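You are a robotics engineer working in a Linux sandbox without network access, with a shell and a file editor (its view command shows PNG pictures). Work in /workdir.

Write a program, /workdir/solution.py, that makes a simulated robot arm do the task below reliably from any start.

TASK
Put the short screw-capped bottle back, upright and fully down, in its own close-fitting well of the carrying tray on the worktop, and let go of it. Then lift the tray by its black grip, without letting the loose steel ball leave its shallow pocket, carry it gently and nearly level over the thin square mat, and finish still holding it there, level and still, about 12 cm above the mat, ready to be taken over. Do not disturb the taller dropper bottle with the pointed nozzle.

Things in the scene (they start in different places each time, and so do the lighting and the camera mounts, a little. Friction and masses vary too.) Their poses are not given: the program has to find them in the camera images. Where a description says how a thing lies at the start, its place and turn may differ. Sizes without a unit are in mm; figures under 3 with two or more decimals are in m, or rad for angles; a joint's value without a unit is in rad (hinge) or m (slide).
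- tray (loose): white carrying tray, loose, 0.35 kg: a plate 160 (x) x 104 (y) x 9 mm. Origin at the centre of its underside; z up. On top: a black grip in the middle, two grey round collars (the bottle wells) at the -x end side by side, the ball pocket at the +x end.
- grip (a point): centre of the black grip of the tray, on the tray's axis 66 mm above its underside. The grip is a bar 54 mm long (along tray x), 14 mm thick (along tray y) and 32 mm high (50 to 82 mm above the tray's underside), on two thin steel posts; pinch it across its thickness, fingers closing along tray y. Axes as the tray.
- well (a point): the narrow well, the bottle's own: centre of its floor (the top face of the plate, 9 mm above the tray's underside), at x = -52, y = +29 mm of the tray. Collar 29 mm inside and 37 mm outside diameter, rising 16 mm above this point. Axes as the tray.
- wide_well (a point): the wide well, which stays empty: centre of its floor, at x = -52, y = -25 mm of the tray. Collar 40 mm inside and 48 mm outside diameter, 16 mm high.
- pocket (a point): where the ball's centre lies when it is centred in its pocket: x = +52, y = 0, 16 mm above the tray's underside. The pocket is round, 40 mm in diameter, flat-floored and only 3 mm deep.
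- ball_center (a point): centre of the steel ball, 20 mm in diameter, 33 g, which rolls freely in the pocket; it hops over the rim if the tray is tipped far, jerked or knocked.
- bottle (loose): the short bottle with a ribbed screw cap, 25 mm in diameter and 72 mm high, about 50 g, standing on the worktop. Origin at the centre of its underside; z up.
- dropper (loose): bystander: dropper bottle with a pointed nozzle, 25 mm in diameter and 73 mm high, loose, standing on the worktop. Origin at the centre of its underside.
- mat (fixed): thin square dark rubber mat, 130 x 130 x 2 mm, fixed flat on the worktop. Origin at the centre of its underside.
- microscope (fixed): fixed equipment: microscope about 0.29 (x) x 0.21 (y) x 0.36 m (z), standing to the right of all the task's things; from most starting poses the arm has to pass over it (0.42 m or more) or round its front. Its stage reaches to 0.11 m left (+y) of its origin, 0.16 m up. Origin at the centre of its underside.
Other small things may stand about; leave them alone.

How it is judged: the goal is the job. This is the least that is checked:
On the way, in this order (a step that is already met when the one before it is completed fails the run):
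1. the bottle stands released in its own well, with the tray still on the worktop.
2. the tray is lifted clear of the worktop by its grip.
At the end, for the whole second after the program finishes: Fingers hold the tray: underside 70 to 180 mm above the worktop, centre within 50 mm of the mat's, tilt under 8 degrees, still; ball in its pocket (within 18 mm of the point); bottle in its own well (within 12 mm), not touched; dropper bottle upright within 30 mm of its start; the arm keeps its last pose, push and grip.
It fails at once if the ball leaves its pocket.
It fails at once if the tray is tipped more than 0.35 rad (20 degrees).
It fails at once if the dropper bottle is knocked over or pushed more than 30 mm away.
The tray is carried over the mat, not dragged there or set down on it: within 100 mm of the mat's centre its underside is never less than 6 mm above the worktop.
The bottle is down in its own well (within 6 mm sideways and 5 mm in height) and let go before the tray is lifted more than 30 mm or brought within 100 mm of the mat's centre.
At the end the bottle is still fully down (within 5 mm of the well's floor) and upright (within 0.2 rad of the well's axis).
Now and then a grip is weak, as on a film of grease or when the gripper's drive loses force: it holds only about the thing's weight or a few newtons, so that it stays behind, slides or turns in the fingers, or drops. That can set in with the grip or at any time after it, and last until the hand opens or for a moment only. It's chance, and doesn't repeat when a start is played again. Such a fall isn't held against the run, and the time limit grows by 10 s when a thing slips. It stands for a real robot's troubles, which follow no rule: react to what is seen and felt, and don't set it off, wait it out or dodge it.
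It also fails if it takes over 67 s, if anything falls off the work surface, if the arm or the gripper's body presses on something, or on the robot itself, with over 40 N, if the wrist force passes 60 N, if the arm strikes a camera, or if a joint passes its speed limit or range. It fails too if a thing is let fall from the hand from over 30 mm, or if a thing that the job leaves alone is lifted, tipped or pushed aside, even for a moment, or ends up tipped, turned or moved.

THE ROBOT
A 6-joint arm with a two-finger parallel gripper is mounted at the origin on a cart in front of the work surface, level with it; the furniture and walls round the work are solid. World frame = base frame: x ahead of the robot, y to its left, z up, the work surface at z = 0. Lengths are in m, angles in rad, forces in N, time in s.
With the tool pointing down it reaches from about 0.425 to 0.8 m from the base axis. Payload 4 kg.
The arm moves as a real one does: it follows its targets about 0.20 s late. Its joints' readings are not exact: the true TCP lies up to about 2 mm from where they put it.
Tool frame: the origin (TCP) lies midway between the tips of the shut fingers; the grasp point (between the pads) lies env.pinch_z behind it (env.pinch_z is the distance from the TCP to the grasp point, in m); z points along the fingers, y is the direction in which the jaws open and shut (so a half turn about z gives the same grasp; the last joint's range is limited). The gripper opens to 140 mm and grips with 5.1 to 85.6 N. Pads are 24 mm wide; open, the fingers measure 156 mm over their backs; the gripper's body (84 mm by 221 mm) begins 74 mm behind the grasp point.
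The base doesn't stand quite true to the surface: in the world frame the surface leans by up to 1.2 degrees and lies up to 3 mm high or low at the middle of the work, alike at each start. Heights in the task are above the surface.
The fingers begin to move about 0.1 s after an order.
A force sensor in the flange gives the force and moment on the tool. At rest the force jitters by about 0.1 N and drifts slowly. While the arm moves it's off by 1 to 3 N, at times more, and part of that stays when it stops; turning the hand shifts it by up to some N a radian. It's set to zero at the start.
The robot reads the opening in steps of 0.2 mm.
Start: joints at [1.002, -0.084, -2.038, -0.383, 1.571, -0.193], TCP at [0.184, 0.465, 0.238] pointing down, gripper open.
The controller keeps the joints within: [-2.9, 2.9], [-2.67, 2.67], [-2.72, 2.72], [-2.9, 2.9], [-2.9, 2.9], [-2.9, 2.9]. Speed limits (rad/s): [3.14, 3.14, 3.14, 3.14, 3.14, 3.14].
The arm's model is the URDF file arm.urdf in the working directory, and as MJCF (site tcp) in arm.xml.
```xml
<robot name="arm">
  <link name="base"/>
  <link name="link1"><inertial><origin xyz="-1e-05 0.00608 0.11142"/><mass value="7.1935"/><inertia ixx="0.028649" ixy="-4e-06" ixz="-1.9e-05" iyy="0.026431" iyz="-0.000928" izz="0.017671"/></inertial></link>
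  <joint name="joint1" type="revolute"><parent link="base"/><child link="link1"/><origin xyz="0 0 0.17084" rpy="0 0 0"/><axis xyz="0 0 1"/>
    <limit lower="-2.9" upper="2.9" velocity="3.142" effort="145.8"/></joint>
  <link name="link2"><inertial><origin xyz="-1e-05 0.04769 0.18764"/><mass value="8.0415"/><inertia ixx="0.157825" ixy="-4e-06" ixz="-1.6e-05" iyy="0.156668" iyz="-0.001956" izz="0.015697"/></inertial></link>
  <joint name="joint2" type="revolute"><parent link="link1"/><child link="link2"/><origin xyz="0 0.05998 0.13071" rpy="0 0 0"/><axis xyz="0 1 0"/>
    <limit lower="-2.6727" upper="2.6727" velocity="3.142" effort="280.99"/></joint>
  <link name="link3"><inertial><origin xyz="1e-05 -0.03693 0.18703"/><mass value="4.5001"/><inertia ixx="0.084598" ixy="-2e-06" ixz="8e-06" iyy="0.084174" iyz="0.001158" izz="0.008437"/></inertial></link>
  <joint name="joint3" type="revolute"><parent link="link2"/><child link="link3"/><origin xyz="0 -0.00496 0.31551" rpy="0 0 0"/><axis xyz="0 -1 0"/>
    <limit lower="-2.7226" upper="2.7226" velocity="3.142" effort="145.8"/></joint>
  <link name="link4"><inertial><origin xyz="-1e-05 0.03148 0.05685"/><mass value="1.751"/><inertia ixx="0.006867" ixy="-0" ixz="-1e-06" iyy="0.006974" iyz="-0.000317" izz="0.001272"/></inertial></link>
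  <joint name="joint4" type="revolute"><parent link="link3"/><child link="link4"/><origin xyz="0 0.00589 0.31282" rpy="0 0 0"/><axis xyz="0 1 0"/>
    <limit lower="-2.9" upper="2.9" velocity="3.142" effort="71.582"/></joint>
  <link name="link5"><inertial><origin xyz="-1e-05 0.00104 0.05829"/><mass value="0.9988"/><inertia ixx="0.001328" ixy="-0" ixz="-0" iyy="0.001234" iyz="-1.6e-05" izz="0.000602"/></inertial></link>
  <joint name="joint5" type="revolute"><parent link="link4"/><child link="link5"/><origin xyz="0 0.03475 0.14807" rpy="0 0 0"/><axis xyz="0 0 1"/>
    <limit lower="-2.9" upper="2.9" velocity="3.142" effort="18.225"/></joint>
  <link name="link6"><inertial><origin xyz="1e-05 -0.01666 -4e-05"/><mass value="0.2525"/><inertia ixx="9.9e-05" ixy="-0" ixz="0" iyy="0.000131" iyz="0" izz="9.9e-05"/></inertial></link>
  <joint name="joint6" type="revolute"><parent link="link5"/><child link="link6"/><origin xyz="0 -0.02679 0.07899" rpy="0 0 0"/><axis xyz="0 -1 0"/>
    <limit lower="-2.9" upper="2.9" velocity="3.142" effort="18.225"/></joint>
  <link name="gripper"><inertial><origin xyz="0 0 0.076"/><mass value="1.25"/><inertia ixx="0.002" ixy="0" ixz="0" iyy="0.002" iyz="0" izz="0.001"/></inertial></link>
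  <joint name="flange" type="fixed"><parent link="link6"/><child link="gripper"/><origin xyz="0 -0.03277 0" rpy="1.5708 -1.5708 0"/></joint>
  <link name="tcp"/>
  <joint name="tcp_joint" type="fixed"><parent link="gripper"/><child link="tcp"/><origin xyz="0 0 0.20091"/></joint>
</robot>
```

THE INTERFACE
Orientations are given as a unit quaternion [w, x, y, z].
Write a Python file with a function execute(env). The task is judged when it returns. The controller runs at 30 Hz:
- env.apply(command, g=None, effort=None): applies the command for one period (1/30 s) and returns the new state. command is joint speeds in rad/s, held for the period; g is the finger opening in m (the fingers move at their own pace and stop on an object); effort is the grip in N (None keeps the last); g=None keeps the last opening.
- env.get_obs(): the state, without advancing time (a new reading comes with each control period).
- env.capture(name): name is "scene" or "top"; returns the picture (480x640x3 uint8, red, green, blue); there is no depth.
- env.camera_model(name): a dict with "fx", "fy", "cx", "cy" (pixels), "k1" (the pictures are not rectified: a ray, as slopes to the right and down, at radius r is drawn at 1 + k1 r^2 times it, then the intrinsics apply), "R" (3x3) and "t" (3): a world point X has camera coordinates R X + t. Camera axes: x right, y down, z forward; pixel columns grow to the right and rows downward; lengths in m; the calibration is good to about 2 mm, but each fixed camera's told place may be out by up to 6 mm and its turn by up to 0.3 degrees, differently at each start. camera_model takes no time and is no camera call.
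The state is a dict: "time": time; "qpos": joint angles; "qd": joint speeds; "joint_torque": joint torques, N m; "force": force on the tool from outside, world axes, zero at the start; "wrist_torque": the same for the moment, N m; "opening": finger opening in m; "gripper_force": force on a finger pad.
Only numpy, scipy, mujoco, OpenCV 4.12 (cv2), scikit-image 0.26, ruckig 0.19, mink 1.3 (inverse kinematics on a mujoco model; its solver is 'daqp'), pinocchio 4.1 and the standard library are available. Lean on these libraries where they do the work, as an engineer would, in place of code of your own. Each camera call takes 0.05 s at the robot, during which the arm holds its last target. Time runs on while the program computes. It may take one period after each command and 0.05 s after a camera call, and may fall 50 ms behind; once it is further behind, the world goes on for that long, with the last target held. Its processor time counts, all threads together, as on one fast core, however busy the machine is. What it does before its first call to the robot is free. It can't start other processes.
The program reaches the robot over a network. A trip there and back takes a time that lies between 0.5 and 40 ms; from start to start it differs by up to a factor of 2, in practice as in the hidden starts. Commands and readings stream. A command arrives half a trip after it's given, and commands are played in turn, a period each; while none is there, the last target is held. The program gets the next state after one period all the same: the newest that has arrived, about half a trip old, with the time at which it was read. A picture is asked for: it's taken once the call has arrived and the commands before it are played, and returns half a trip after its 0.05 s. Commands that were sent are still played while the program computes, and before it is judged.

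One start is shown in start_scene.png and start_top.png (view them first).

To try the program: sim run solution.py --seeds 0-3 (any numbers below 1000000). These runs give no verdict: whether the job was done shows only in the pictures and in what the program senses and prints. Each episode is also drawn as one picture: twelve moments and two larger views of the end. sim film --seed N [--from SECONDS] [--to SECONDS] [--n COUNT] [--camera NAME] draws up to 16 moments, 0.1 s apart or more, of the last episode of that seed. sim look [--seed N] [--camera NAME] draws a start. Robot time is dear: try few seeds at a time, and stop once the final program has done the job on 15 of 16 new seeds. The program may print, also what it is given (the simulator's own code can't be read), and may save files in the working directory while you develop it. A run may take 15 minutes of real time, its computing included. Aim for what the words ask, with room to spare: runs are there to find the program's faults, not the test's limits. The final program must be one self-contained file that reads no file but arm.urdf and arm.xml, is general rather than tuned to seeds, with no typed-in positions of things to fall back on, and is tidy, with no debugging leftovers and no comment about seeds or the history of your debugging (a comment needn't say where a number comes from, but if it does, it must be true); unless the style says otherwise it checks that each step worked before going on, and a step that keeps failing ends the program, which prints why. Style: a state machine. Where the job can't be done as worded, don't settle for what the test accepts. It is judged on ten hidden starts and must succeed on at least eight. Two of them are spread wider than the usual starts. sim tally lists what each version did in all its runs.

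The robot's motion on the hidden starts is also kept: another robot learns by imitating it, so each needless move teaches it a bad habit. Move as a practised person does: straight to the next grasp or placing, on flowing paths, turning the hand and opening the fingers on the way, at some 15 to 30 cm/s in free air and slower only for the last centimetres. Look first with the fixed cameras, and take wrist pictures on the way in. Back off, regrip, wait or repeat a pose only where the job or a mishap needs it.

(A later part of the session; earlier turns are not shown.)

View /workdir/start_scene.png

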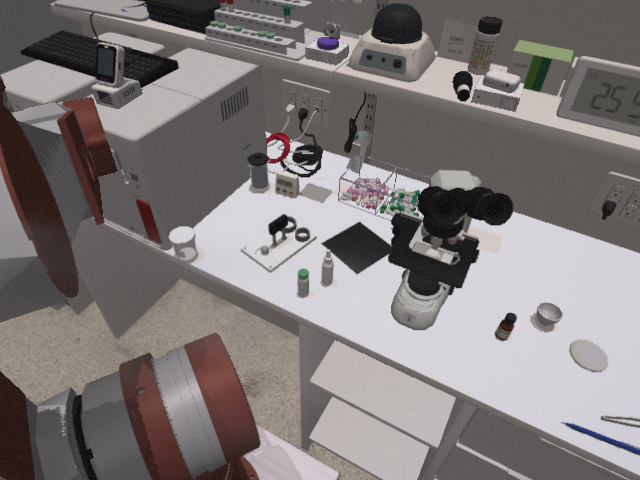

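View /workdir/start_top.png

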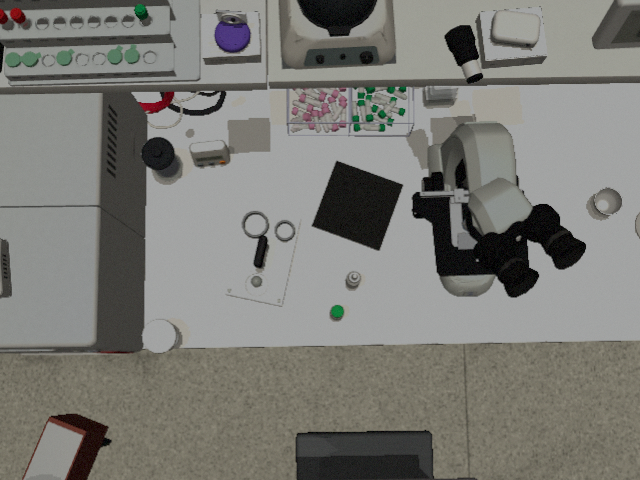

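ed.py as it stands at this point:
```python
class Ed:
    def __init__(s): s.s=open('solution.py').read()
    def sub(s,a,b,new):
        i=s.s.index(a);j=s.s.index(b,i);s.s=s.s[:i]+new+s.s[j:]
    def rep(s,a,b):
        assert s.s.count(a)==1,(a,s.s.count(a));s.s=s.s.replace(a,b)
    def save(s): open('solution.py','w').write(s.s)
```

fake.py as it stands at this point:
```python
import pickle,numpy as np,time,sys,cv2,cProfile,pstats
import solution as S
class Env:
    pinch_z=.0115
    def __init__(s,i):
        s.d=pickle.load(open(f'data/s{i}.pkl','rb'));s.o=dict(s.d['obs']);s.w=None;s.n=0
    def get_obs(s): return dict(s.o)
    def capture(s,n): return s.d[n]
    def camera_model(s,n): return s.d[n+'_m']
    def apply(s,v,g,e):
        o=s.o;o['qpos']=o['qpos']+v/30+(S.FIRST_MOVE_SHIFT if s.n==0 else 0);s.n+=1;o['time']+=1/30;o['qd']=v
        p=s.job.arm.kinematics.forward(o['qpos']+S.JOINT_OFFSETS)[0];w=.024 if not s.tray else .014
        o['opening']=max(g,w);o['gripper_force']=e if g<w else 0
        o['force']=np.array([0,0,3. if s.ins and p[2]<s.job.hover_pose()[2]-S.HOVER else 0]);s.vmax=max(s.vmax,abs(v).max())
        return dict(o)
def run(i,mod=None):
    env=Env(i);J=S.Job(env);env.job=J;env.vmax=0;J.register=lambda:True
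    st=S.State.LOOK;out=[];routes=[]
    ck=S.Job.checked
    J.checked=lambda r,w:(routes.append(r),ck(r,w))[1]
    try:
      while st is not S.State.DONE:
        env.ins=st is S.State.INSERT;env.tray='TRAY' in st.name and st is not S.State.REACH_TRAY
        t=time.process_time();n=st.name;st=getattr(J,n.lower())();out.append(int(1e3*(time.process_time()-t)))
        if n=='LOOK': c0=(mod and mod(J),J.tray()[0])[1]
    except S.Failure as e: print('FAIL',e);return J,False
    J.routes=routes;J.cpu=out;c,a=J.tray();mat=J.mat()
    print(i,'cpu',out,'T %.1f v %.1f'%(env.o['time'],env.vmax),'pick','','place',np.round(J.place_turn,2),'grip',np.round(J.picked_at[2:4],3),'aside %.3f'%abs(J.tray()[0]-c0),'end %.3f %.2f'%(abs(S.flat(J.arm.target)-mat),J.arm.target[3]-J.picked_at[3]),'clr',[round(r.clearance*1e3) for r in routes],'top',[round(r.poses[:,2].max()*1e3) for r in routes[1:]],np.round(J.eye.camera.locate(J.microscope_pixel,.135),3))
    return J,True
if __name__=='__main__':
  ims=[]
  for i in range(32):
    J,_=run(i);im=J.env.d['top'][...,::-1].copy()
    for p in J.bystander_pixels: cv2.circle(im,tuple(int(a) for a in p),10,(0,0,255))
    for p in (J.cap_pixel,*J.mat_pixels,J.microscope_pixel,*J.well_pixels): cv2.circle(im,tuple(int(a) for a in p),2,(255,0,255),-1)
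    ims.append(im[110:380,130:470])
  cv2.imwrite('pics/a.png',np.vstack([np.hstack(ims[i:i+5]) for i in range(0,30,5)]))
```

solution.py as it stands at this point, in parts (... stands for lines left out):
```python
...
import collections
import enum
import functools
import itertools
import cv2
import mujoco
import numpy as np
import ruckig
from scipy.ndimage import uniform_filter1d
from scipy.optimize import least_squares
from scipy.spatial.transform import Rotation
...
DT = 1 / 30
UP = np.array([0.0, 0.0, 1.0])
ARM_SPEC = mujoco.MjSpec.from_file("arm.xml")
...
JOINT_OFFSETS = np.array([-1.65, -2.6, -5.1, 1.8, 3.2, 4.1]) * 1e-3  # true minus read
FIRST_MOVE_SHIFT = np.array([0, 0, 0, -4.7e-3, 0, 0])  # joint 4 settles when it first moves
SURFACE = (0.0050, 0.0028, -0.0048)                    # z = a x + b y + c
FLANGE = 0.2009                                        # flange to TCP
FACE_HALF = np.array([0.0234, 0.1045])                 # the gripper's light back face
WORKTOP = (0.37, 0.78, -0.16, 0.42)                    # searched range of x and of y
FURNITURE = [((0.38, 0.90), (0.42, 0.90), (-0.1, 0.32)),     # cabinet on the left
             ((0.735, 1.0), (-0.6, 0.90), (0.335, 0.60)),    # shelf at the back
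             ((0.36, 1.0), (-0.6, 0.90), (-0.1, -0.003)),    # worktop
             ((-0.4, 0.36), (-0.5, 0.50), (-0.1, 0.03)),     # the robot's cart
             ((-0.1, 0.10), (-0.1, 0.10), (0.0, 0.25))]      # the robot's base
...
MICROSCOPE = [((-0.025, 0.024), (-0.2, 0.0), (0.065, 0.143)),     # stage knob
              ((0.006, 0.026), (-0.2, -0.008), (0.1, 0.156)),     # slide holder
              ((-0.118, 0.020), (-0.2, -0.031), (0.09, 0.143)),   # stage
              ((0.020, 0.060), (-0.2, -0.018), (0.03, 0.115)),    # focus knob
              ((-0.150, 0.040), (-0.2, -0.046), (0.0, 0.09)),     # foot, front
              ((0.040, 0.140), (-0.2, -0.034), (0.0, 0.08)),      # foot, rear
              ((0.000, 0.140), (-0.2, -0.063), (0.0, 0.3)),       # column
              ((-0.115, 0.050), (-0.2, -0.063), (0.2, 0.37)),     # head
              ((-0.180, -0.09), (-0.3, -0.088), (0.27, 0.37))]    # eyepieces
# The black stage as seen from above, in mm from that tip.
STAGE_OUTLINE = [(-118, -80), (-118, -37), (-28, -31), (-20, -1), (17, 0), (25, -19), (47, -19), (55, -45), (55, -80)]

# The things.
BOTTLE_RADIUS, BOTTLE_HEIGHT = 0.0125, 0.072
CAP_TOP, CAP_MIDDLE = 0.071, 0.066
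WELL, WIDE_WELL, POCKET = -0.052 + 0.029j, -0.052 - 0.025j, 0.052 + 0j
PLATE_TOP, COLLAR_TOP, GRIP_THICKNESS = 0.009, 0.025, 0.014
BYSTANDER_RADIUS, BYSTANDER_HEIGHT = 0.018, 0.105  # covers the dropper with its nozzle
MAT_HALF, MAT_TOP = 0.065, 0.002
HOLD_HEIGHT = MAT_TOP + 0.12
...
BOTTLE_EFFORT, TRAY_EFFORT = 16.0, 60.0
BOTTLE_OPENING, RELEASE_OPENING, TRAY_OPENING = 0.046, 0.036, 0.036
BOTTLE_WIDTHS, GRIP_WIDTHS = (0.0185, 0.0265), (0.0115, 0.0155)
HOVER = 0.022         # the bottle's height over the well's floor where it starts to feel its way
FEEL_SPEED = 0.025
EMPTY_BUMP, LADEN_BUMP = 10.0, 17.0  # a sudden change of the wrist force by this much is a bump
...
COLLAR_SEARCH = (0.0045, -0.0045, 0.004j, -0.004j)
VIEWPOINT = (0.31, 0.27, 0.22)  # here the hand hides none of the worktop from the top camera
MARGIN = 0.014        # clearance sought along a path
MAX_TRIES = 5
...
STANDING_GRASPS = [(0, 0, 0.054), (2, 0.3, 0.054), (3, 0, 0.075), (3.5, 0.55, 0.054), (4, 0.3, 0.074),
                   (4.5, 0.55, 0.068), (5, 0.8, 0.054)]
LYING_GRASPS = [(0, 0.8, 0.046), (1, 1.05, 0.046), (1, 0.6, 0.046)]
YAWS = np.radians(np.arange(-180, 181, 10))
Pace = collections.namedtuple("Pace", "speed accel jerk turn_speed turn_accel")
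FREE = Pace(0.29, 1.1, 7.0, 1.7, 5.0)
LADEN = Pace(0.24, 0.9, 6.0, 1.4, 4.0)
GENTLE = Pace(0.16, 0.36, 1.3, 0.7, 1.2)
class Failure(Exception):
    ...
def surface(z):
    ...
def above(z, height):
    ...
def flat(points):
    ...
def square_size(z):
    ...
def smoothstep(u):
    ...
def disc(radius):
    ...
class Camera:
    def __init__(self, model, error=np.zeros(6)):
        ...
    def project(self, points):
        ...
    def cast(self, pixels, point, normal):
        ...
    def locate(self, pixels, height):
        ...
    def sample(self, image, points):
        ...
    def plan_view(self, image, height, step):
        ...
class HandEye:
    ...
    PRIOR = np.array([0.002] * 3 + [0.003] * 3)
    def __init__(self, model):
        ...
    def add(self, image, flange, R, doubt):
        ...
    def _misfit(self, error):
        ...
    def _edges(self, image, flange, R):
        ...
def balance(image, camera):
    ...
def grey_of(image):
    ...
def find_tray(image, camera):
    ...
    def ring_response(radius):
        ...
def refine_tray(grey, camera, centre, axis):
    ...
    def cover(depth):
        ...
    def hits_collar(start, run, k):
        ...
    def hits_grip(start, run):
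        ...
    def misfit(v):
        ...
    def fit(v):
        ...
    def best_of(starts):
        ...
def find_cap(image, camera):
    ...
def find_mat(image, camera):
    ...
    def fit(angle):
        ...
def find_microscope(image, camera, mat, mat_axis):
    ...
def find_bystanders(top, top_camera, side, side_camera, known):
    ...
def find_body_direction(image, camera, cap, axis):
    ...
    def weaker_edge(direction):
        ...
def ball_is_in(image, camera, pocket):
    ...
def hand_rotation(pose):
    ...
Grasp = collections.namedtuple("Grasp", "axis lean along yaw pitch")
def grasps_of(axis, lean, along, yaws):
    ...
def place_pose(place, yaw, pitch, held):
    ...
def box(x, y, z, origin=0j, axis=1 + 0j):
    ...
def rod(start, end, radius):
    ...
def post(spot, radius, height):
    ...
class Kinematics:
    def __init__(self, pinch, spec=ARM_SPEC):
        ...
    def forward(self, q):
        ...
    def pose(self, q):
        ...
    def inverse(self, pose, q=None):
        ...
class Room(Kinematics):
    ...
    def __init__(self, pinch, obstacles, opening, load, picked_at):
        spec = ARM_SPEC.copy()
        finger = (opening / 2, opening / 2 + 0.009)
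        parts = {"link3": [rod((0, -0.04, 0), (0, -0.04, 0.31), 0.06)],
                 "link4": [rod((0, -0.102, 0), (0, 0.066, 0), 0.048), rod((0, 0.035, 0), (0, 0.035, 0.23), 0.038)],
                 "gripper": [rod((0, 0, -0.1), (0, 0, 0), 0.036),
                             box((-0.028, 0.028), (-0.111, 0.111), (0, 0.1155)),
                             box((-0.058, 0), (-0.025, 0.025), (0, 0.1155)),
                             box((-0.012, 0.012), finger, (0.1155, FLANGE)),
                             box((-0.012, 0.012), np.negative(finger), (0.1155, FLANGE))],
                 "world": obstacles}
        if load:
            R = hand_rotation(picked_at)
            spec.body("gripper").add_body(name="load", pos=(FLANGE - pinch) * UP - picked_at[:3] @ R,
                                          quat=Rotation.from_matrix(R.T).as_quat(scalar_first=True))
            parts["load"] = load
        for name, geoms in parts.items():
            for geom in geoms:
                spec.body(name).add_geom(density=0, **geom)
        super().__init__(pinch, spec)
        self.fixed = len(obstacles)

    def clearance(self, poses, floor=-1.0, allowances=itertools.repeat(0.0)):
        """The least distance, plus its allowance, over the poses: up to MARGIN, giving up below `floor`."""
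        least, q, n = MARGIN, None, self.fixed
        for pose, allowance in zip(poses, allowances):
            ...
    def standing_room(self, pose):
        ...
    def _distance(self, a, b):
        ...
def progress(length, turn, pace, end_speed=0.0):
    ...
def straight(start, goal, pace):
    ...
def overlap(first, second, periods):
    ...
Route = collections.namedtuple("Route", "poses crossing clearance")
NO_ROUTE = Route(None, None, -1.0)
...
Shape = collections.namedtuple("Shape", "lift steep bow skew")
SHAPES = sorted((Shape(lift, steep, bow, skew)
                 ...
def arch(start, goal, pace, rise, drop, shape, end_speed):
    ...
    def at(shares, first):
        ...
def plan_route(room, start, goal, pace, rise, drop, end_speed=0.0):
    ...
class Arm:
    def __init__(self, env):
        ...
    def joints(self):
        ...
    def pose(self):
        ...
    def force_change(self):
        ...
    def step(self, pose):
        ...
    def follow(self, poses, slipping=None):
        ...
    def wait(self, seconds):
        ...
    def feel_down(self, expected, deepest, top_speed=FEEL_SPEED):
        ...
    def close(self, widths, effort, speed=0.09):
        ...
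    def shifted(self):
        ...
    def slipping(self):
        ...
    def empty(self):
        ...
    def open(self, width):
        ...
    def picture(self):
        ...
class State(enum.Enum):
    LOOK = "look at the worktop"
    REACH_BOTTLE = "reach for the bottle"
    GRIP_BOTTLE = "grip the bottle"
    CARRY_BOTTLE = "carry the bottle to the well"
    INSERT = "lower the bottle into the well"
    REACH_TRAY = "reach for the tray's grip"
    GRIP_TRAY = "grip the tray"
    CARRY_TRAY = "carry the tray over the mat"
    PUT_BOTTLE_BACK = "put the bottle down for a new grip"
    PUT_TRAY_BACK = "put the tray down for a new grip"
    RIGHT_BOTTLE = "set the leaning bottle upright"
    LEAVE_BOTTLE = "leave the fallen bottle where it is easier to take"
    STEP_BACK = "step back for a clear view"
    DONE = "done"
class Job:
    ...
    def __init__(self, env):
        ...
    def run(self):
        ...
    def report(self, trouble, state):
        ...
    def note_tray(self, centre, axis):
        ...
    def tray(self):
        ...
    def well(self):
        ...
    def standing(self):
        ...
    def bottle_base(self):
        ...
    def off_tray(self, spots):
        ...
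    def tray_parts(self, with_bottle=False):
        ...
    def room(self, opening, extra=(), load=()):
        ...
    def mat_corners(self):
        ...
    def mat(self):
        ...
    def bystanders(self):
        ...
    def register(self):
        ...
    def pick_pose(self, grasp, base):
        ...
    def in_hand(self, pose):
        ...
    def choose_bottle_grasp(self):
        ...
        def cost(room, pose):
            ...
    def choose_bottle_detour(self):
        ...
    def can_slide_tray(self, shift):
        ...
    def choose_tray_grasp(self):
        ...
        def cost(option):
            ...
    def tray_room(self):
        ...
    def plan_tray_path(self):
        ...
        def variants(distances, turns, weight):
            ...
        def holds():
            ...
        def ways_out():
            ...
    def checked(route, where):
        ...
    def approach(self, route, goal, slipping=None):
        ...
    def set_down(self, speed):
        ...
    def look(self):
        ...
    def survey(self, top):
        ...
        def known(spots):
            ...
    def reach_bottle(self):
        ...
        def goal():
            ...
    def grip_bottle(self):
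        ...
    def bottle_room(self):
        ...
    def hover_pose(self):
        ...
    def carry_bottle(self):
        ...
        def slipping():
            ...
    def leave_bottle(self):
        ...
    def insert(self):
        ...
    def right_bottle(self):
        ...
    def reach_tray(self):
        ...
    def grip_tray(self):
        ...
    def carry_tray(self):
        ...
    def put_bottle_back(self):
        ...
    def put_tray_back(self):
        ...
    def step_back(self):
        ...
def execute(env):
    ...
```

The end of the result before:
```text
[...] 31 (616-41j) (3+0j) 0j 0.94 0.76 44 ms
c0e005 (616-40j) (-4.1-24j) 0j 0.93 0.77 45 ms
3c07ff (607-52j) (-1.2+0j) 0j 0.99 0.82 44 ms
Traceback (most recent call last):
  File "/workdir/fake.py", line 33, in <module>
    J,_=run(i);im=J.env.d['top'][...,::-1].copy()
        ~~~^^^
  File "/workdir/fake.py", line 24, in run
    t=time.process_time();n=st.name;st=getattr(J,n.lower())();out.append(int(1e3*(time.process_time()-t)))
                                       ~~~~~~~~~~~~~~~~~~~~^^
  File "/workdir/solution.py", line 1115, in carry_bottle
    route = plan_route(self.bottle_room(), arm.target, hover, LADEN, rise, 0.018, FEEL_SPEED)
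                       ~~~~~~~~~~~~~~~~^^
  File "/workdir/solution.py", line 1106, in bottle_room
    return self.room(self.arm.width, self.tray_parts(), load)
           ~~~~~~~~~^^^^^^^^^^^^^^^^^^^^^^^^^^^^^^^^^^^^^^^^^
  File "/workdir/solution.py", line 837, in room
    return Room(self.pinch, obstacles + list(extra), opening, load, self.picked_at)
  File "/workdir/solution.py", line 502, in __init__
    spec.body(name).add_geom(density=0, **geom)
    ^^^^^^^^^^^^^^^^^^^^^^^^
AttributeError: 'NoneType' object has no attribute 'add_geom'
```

```bash
cd /workdir && export OMP_NUM_THREADS=1; cat > e7.py <<'E'
from ed import Ed
e=Ed()
e.sub("        if load:\n            R = hand","        super().__init__(pinch, spec)",'''        for name, geoms in parts.items():
            for geom in geoms:
                spec.body(name).add_geom(density=0, **geom)
        if load:
            R = hand_rotation(picked_at)
            carrier = spec.body("gripper").add_body(pos=(FLANGE - pinch) * UP - picked_at[:3] @ R,
                                                    quat=Rotation.from_matrix(R.T).as_quat(scalar_first=True))
            for geom in load:
                carrier.add_geom(density=0, **geom)
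''')
e.rep("[(-118, -80), (-118, -37), (-28, -31), (-20, -1), (17, 0), (25, -19), (47, -19), (55, -45), (55, -80)]","[(-117, -80), (-117, -37), (-27, -31), (-19, -1), (19, 0), (26, -19), (48, -19), (56, -45), (56, -80)]")
e.save()
E
python e7.py; sed -i "s/np.round(J.picked_at\[2:4\],3)/np.round(J.picked_at[2:5],2)/" fake.py; python fake.py | cut -c1-190; python mc.py 0 500;  python mc.py 0.2 400
```

```text
0 cpu [160, 45, 0, 13, 4, 18, 0, 28] T 10.9 v 1.4 pick  place [2.32 0.  ] grip [0.06 2.49 0.  ] aside 0.000 end 0.020 0.20 clr [14, 14, 14, 14] top [110, 107, 182] (0.607-0.046j)
1 cpu [157, 40, 0, 12, 4, 18, 0, 24] T 11.6 v 1.2 pick  place [-1.55  0.  ] grip [ 0.06 -1.55  0.  ] aside 0.000 end 0.000 0.00 clr [14, 14, 14, 14] top [109, 107, 182] (0.607-0.04j)
2 cpu [159, 41, 0, 23, 5, 17, 0, 18] T 11.9 v 1.7 pick  place [2.35 0.  ] grip [0.06 3.05 0.  ] aside 0.000 end 0.010 -0.20 clr [14, 11, 14, 14] top [109, 107, 183] (0.608-0.044j)
3 cpu [160, 43, 0, 49, 4, 18, 0, 17] T 11.8 v 1.4 pick  place [0.47 0.  ] grip [0.06 1.   0.  ] aside 0.000 end 0.000 0.40 clr [14, 13, 14, 14] top [160, 107, 183] (0.61-0.044j)
4 cpu [166, 43, 0, 11, 5, 19, 0, 16] T 10.5 v 1.5 pick  place [2.6 0. ] grip [0.06 2.77 0.  ] aside 0.000 end 0.000 0.00 clr [14, 14, 14, 14] top [110, 107, 182] (0.604-0.043j)
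5 cpu [151, 125, 0, 27, 4, 18, 0, 16] T 11.2 v 1.6 pick  place [2.21 0.3 ] grip [0.06 2.56 0.  ] aside 0.000 end 0.000 0.00 clr [14, 14, 14, 14] top [179, 106, 182] (0.605-0.043j)
6 cpu [150, 54, 0, 23, 5, 17, 0, 15] T 11.4 v 1.2 pick  place [-0.19  0.  ] grip [ 0.06 -0.02  0.  ] aside 0.000 end 0.000 0.00 clr [14, 14, 14, 14] top [110, 107, 182] (0.61-0.044j)
7 cpu [151, 46, 0, 11, 4, 24, 0, 49] T 11.2 v 1.7 pick  place [-0.04  0.  ] grip [0.06 0.84 0.55] aside 0.000 end 0.020 0.60 clr [14, 14, 11, 14] top [109, 106, 183] (0.611-0.041j)
8 cpu [150, 47, 0, 14, 4, 19, 0, 18] T 11.7 v 1.2 pick  place [2.07 0.  ] grip [0.06 2.25 0.  ] aside 0.000 end 0.000 0.00 clr [14, 14, 14, 14] top [110, 107, 182] (0.607-0.044j)
9 cpu [158, 83, 0, 12, 5, 21, 0, 22] T 11.7 v 1.8 pick  place [1.47 0.  ] grip [0.06 0.77 0.3 ] aside 0.000 end 0.000 0.40 clr [14, 14, 13, 14] top [109, 106, 183] (0.607-0.044j)
10 cpu [170, 45, 0, 12, 5, 19, 0, 25] T 11.0 v 0.7 pick  place [0.69 0.  ] grip [0.06 0.87 0.  ] aside 0.000 end 0.000 0.00 clr [14, 14, 14, 13] top [110, 107, 182] (0.607-0.041j)
11 cpu [167, 46, 0, 20, 5, 17, 0, 17] T 11.4 v 1.3 pick  place [2.27 0.  ] grip [0.06 2.44 0.  ] aside 0.000 end 0.000 0.00 clr [14, 13, 14, 14] top [110, 107, 182] (0.608-0.043j)
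12 cpu [157, 44, 0, 31, 5, 18, 0, 31] T 11.8 v 0.9 pick  place [1.47 0.  ] grip [0.06 1.47 0.  ] aside 0.000 end 0.000 0.00 clr [14, 14, 14, 14] top [110, 107, 182] (0.607-0.043j)
13 cpu [153, 47, 0, 12, 5, 17, 0, 60] T 12.0 v 0.9 pick  place [1.02 0.  ] grip [0.06 1.2  0.  ] aside 0.000 end 0.000 0.00 clr [14, 14, 14, 14] top [109, 107, 183] (0.608-0.044j)
14 cpu [171, 56, 0, 24, 4, 19, 0, 51] T 11.4 v 1.2 pick  place [-0.06  0.  ] grip [0.06 0.46 0.  ] aside 0.000 end 0.030 0.40 clr [14, 13, 14, 14] top [160, 107, 183] (0.611-0.043j)
15 cpu [149, 40, 0, 20, 4, 23, 0, 15] T 11.6 v 1.8 pick  place [1.83 0.  ] grip [0.06 2.88 0.  ] aside 0.000 end 0.000 0.00 clr [14, 14, 14, 14] top [110, 107, 182] (0.608-0.043j)
16 cpu [163, 42, 0, 12, 4, 17, 0, 18] T 11.1 v 0.8 pick  place [-0.26  0.  ] grip [ 0.06 -0.09  0.  ] aside 0.000 end 0.010 0.00 clr [14, 14, 14, 14] top [109, 107, 183] (0.608-0.046j)
17 cpu [143, 43, 0, 15, 4, 24, 0, 15] T 12.0 v 1.8 pick  place [-0.77  0.  ] grip [0.06 0.28 0.  ] aside 0.000 end 0.000 0.00 clr [14, 12, 14, 14] top [109, 107, 183] (0.607-0.043j)
18 cpu [150, 45, 0, 10, 4, 18, 0, 18] T 10.5 v 0.8 pick  place [0.75 0.  ] grip [0.06 0.92 0.  ] aside 0.000 end 0.010 0.00 clr [14, 14, 14, 14] top [109, 107, 183] (0.605-0.04j)
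19 cpu [153, 44, 0, 10, 5, 16, 0, 16] T 10.0 v 1.4 pick  place [2.26 0.  ] grip [0.06 2.44 0.  ] aside 0.000 end 0.000 0.00 clr [13, 14, 14, 14] top [109, 107, 183] (0.608-0.041j)
20 cpu [160, 52, 0, 10, 4, 17, 0, 24] T 11.1 v 1.1 pick  place [-0.52  0.  ] grip [ 0.07 -0.34  0.  ] aside 0.000 end 0.000 0.00 clr [14, 14, 14, 14] top [109, 107, 197] (0.61-0.046j)
21 cpu [159, 46, 0, 10, 4, 17, 0, 19] T 10.8 v 0.8 pick  place [1.11 0.  ] grip [0.06 1.28 0.  ] aside 0.000 end 0.010 0.20 clr [14, 14, 14, 12] top [109, 107, 182] (0.61-0.046j)
22 cpu [154, 78, 0, 22, 4, 18, 0, 22] T 11.5 v 1.5 pick  place [ 0.43 -0.3 ] grip [ 0.06  1.13 -0.  ] aside 0.000 end 0.000 0.00 clr [14, 14, 14, 14] top [110, 107, 182] (0.608-0.044j)
23 cpu [164, 55, 0, 14, 5, 18, 0, 18] T 10.9 v 1.5 pick  place [2.51 0.  ] grip [0.06 2.68 0.  ] aside 0.000 end 0.010 0.00 clr [14, 14, 14, 14] top [110, 107, 182] (0.607-0.044j)
24 cpu [167, 48, 0, 17, 4, 19, 0, 17] T 11.1 v 1.0 pick  place [1.7 0. ] grip [0.06 1.88 0.  ] aside 0.000 end 0.000 0.00 clr [14, 14, 14, 14] top [109, 107, 183] (0.605-0.038j)
25 cpu [163, 56, 0, 41, 5, 19, 0, 40] T 11.6 v 1.0 pick  place [0.87 0.  ] grip [0.06 1.05 0.  ] aside 0.000 end 0.020 -0.60 clr [14, 14, 14, 11] top [135, 107, 182] (0.608-0.04j)
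26 cpu [156, 48, 0, 32, 4, 22, 0, 24] T 12.4 v 1.8 pick  place [0.43 0.  ] grip [0.06 1.83 0.  ] aside 0.000 end 0.010 0.20 clr [14, 14, 14, 14] top [160, 108, 182] (0.604-0.041j)
27 cpu [155, 46, 0, 12, 5, 37, 1, 16] T 11.2 v 1.3 pick  place [-0.39  0.  ] grip [0.07 0.13 0.  ] aside 0.012 end 0.000 0.00 clr [14, 14, 14, 14] top [109, 107, 197] (0.61-0.044j)
28 cpu [156, 43, 0, 14, 4, 19, 0, 19] T 11.8 v 0.7 pick  place [-0.99  0.  ] grip [ 0.06 -0.82  0.  ] aside 0.000 end 0.000 0.40 clr [14, 14, 14, 14] top [109, 107, 183] (0.61-0.041j)
29 cpu [152, 44, 0, 12, 5, 102, 1, 18] T 13.2 v 1.9 pick  place [2.23 0.  ] grip [ 0.06  0.14 -0.55] aside 0.028 end 0.000 0.00 clr [14, 14, 14, 14] top [110, 108, 183] (0.608-0.04j)
30 cpu [146, 48, 0, 47, 4, 19, 0, 20] T 11.9 v 1.3 pick  place [1. 0.] grip [0.06 1.18 0.  ] aside 0.000 end 0.000 -0.60 clr [14, 14, 14, 14] top [185, 107, 182] (0.607-0.041j)
FAIL there is no room for the hand at the tray's grip
164 FAIL there is no clear way to the mat tray (0.569+0.308j) 2.94 mat (0.65+0.112j) b (0.458-0.01j) d (0.537+0.062j)
103 FAIL there is no clear way to the tray's grip tray (0.634+0.019j) 2.73 mat (0.53+0.22j) b (0.453+0.048j) d (0.465+0.116j)
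117 FAIL there is no room for the hand at the tray's grip tray (0.653+0.023j) -0.32 mat (0.572+0.291j) b (0.531+0.19j) d (0.478+0.044j)
125 FAIL there is no room for the hand at the tray's grip tray (0.599+0.021j) -0.15 mat (0.658+0.169j) b (0.526+0.192j) d (0.411-0.001j)
250 FAIL there is no room for the hand at the tray's grip tray (0.633+0.017j) 3.05 mat (0.581+0.269j) b (0.469+0.037j) d (0.484+0.25j)
364 FAIL there is no clear way to the mat tray (0.624+0.035j) -0.91 mat (0.504+0.311j) b (0.436+0.211j) d (0.416+0.046j)
481 FAIL there is no clear way to the mat tray (0.644+0.036j) 2.28 mat (0.51+0.271j) b (0.473+0.172j) d (0.422+0.038j)
48 FAIL there is no room for the hand at the tray's grip tray (0.652+0.038j) 2.91 mat (0.54+0.292j) b (0.542+0.072j) d (0.422+0.145j)
137 FAIL there is no room for the hand at the tray's grip tray (0.608+0.018j) -3.12 mat (0.619+0.177j) b (0.423-0.026j) d (0.414+0.054j)
386 FAIL there is no room for the hand at the tray's grip tray (0.658+0.018j) 2.78 mat (0.515+0.268j) b (0.506+0.055j) d (0.496-0.036j)
4 FAIL there is no room for the hand at the tray's grip tray (0.648+0.021j) -0.22 mat (0.519+0.287j) b (0.469-0.012j) d (0.415+0.198j)
12 FAIL there is no clear way to the mat tray (0.602+0.318j) -0.49 mat (0.644+0.031j) b (0.507+0.203j) d (0.463+0.022j)
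31 FAIL there is no clear way to the mat tray (0.643+0.037j) -2.06 mat (0.573+0.234j) b (0.418+0.001j) d (0.537+0.05j)
213 FAIL there is no room for the hand at the tray's grip tray (0.539+0.328j) -3.02 mat (0.596+0.195j) b (0.462+0.148j) d (0.519+0.01j)
215 FAIL there is no room for the hand at the tray's grip tray (0.644+0.03j) -0.04 mat (0.639+0.183j) b (0.478+0.118j) d (0.524+0.06j)
338 FAIL there is no room for the hand at the tray's grip tray (0.581+0.332j) -0.18 mat (0.599+0.123j) b (0.45+0.218j) d (0.505+0.261j)
342 FAIL there is no clear way to the mat tray (0.557+0.315j) -0.23 mat (0.66+0.121j) b (0.426+0.009j) d (0.472+0.074j)
ok 483 500
[[  0.004 247.     10.033   0.602   0.   ]
 [  0.01  254.64   10.367   0.676   0.   ]
 [  0.012 261.     10.667   0.781   0.   ]
 [  0.014 282.     11.5     1.181   0.   ]
 [  0.014 348.8    12.633   1.778   0.01 ]
 [  0.014 443.52   13.627   2.195   0.02 ]
 [  0.014 820.     15.333   2.493   0.03 ]]
138 FAIL there is no room for the hand at the bottle or at the well tray (0.621+0.301j) 1.47 mat (0.541+0.042j) b (0.546-0.056j) d (0.52+0.173j)
315 FAIL there is no room for the hand at the tray's grip tray (0.614+0.034j) -3.07 mat (0.551+0.186j) b (0.45+0.044j) d (0.474+0.258j)
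82 FAIL there is no room for the hand at the tray's grip tray (0.551+0.331j) 3.01 mat (0.625+0.067j) b (0.436+0.135j) d (0.454+0.253j)
87 FAIL there is no room for the hand at the bottle or at the well tray (0.631+0.129j) 2.72 mat (0.519+0.309j) b (0.544-0.052j) d (0.413-0.025j)
173 FAIL there is no room for the hand at the bottle or at the well tray (0.579+0.265j) -2.64 mat (0.635+0.095j) b (0.555-0.062j) d (0.408+0.202j)
233 FAIL there is no room for the hand at the bottle or at the well tray (0.553+0.098j) 1.43 mat (0.53+0.297j) b (0.538-0.058j) d (0.458+0.006j)
242 FAIL there is no room for the hand at the bottle or at the well tray (0.613+0.108j) 0.82 mat (0.513+0.238j) b (0.553-0.039j) d (0.403+0.308j)
332 FAIL there is no room for the hand at the bottle or at the well tray (0.506+0.074j) 1.66 mat (0.62+0.246j) b (0.506-0.059j) d (0.43+0.209j)
103 FAIL there is no clear way to the mat tray (0.516+0.317j) -0.24 mat (0.642+0.041j) b (0.492+0.098j) d (0.437+0.152j)
116 FAIL there is no clear way to the mat tray (0.641+0.098j) -2.02 mat (0.571+0.29j) b (0.489+0.088j) d (0.556+0.121j)
118 FAIL there is no clear way to the mat tray (0.634+0.032j) 2.39 mat (0.486+0.288j) b (0.471-0.045j) d (0.466+0.191j)
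123 FAIL there is no room for the hand at the tray's grip tray (0.611+0.333j) 0.1 mat (0.556+0.147j) b (0.532-0.021j) d (0.487+0.063j)
254 FAIL there is no room for the hand at the tray's grip tray (0.608+0.324j) 0.03 mat (0.619+0.091j) b (0.422+0.244j) d (0.532+0.018j)
354 FAIL there is no clear way to the mat tray (0.586+0.323j) -0.13 mat (0.657+0.112j) b (0.437+0.062j) d (0.412+0.298j)
368 FAIL there is no room for the hand at the tray's grip tray (0.533+0.339j) -0.11 mat (0.649+0.2j) b (0.445+0.116j) d (0.454+0.028j)
17 FAIL there is no room for the hand at the bottle or at the well tray (0.636+0.105j) -0.39 mat (0.526+0.305j) b (0.51-0.058j) d (0.511+0.012j)
21 FAIL there is no room for the hand at the tray's grip tray (0.627+0.044j) 2.93 mat (0.521+0.184j) b (0.453-0.001j) d (0.549+0.316j)
24 FAIL there is no clear way to the mat tray (0.623+0.031j) 2.47 mat (0.504+0.31j) b (0.464-0.056j) d (0.474+0.04j)
178 FAIL there is no clear way to the mat tray (0.657+0.044j) -2.03 mat (0.533+0.152j) b (0.523-0.021j) d (0.564+0.077j)
379 FAIL there is no room for the hand at the tray's grip tray (0.649+0.028j) -3.09 mat (0.555+0.178j) b (0.423+0.064j) d (0.442+0.298j)
390 FAIL there is no room for the hand at the bottle or at the well tray (0.582+0.031j) 3.12 mat (0.663+0.18j) b (0.51-0.061j) d (0.445+0.129j)
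397 FAIL there is no room for the hand at the tray's grip tray (0.636+0.019j) -2.98 mat (0.53+0.245j) b (0.507+0.151j) d (0.433+0.329j)
ok 378 400
[[  0.003 249.     10.033   0.613   0.   ]
 [  0.011 257.54   10.4     0.66    0.   ]
 [  0.012 264.     10.733   0.808   0.   ]
 [  0.014 283.     11.567   1.288   0.   ]
 [  0.014 364.9    12.72    1.819   0.01 ]
 [  0.014 553.8    13.815   2.217   0.02 ]
 [  0.014 777.     15.467   2.471   0.03 ]]
```

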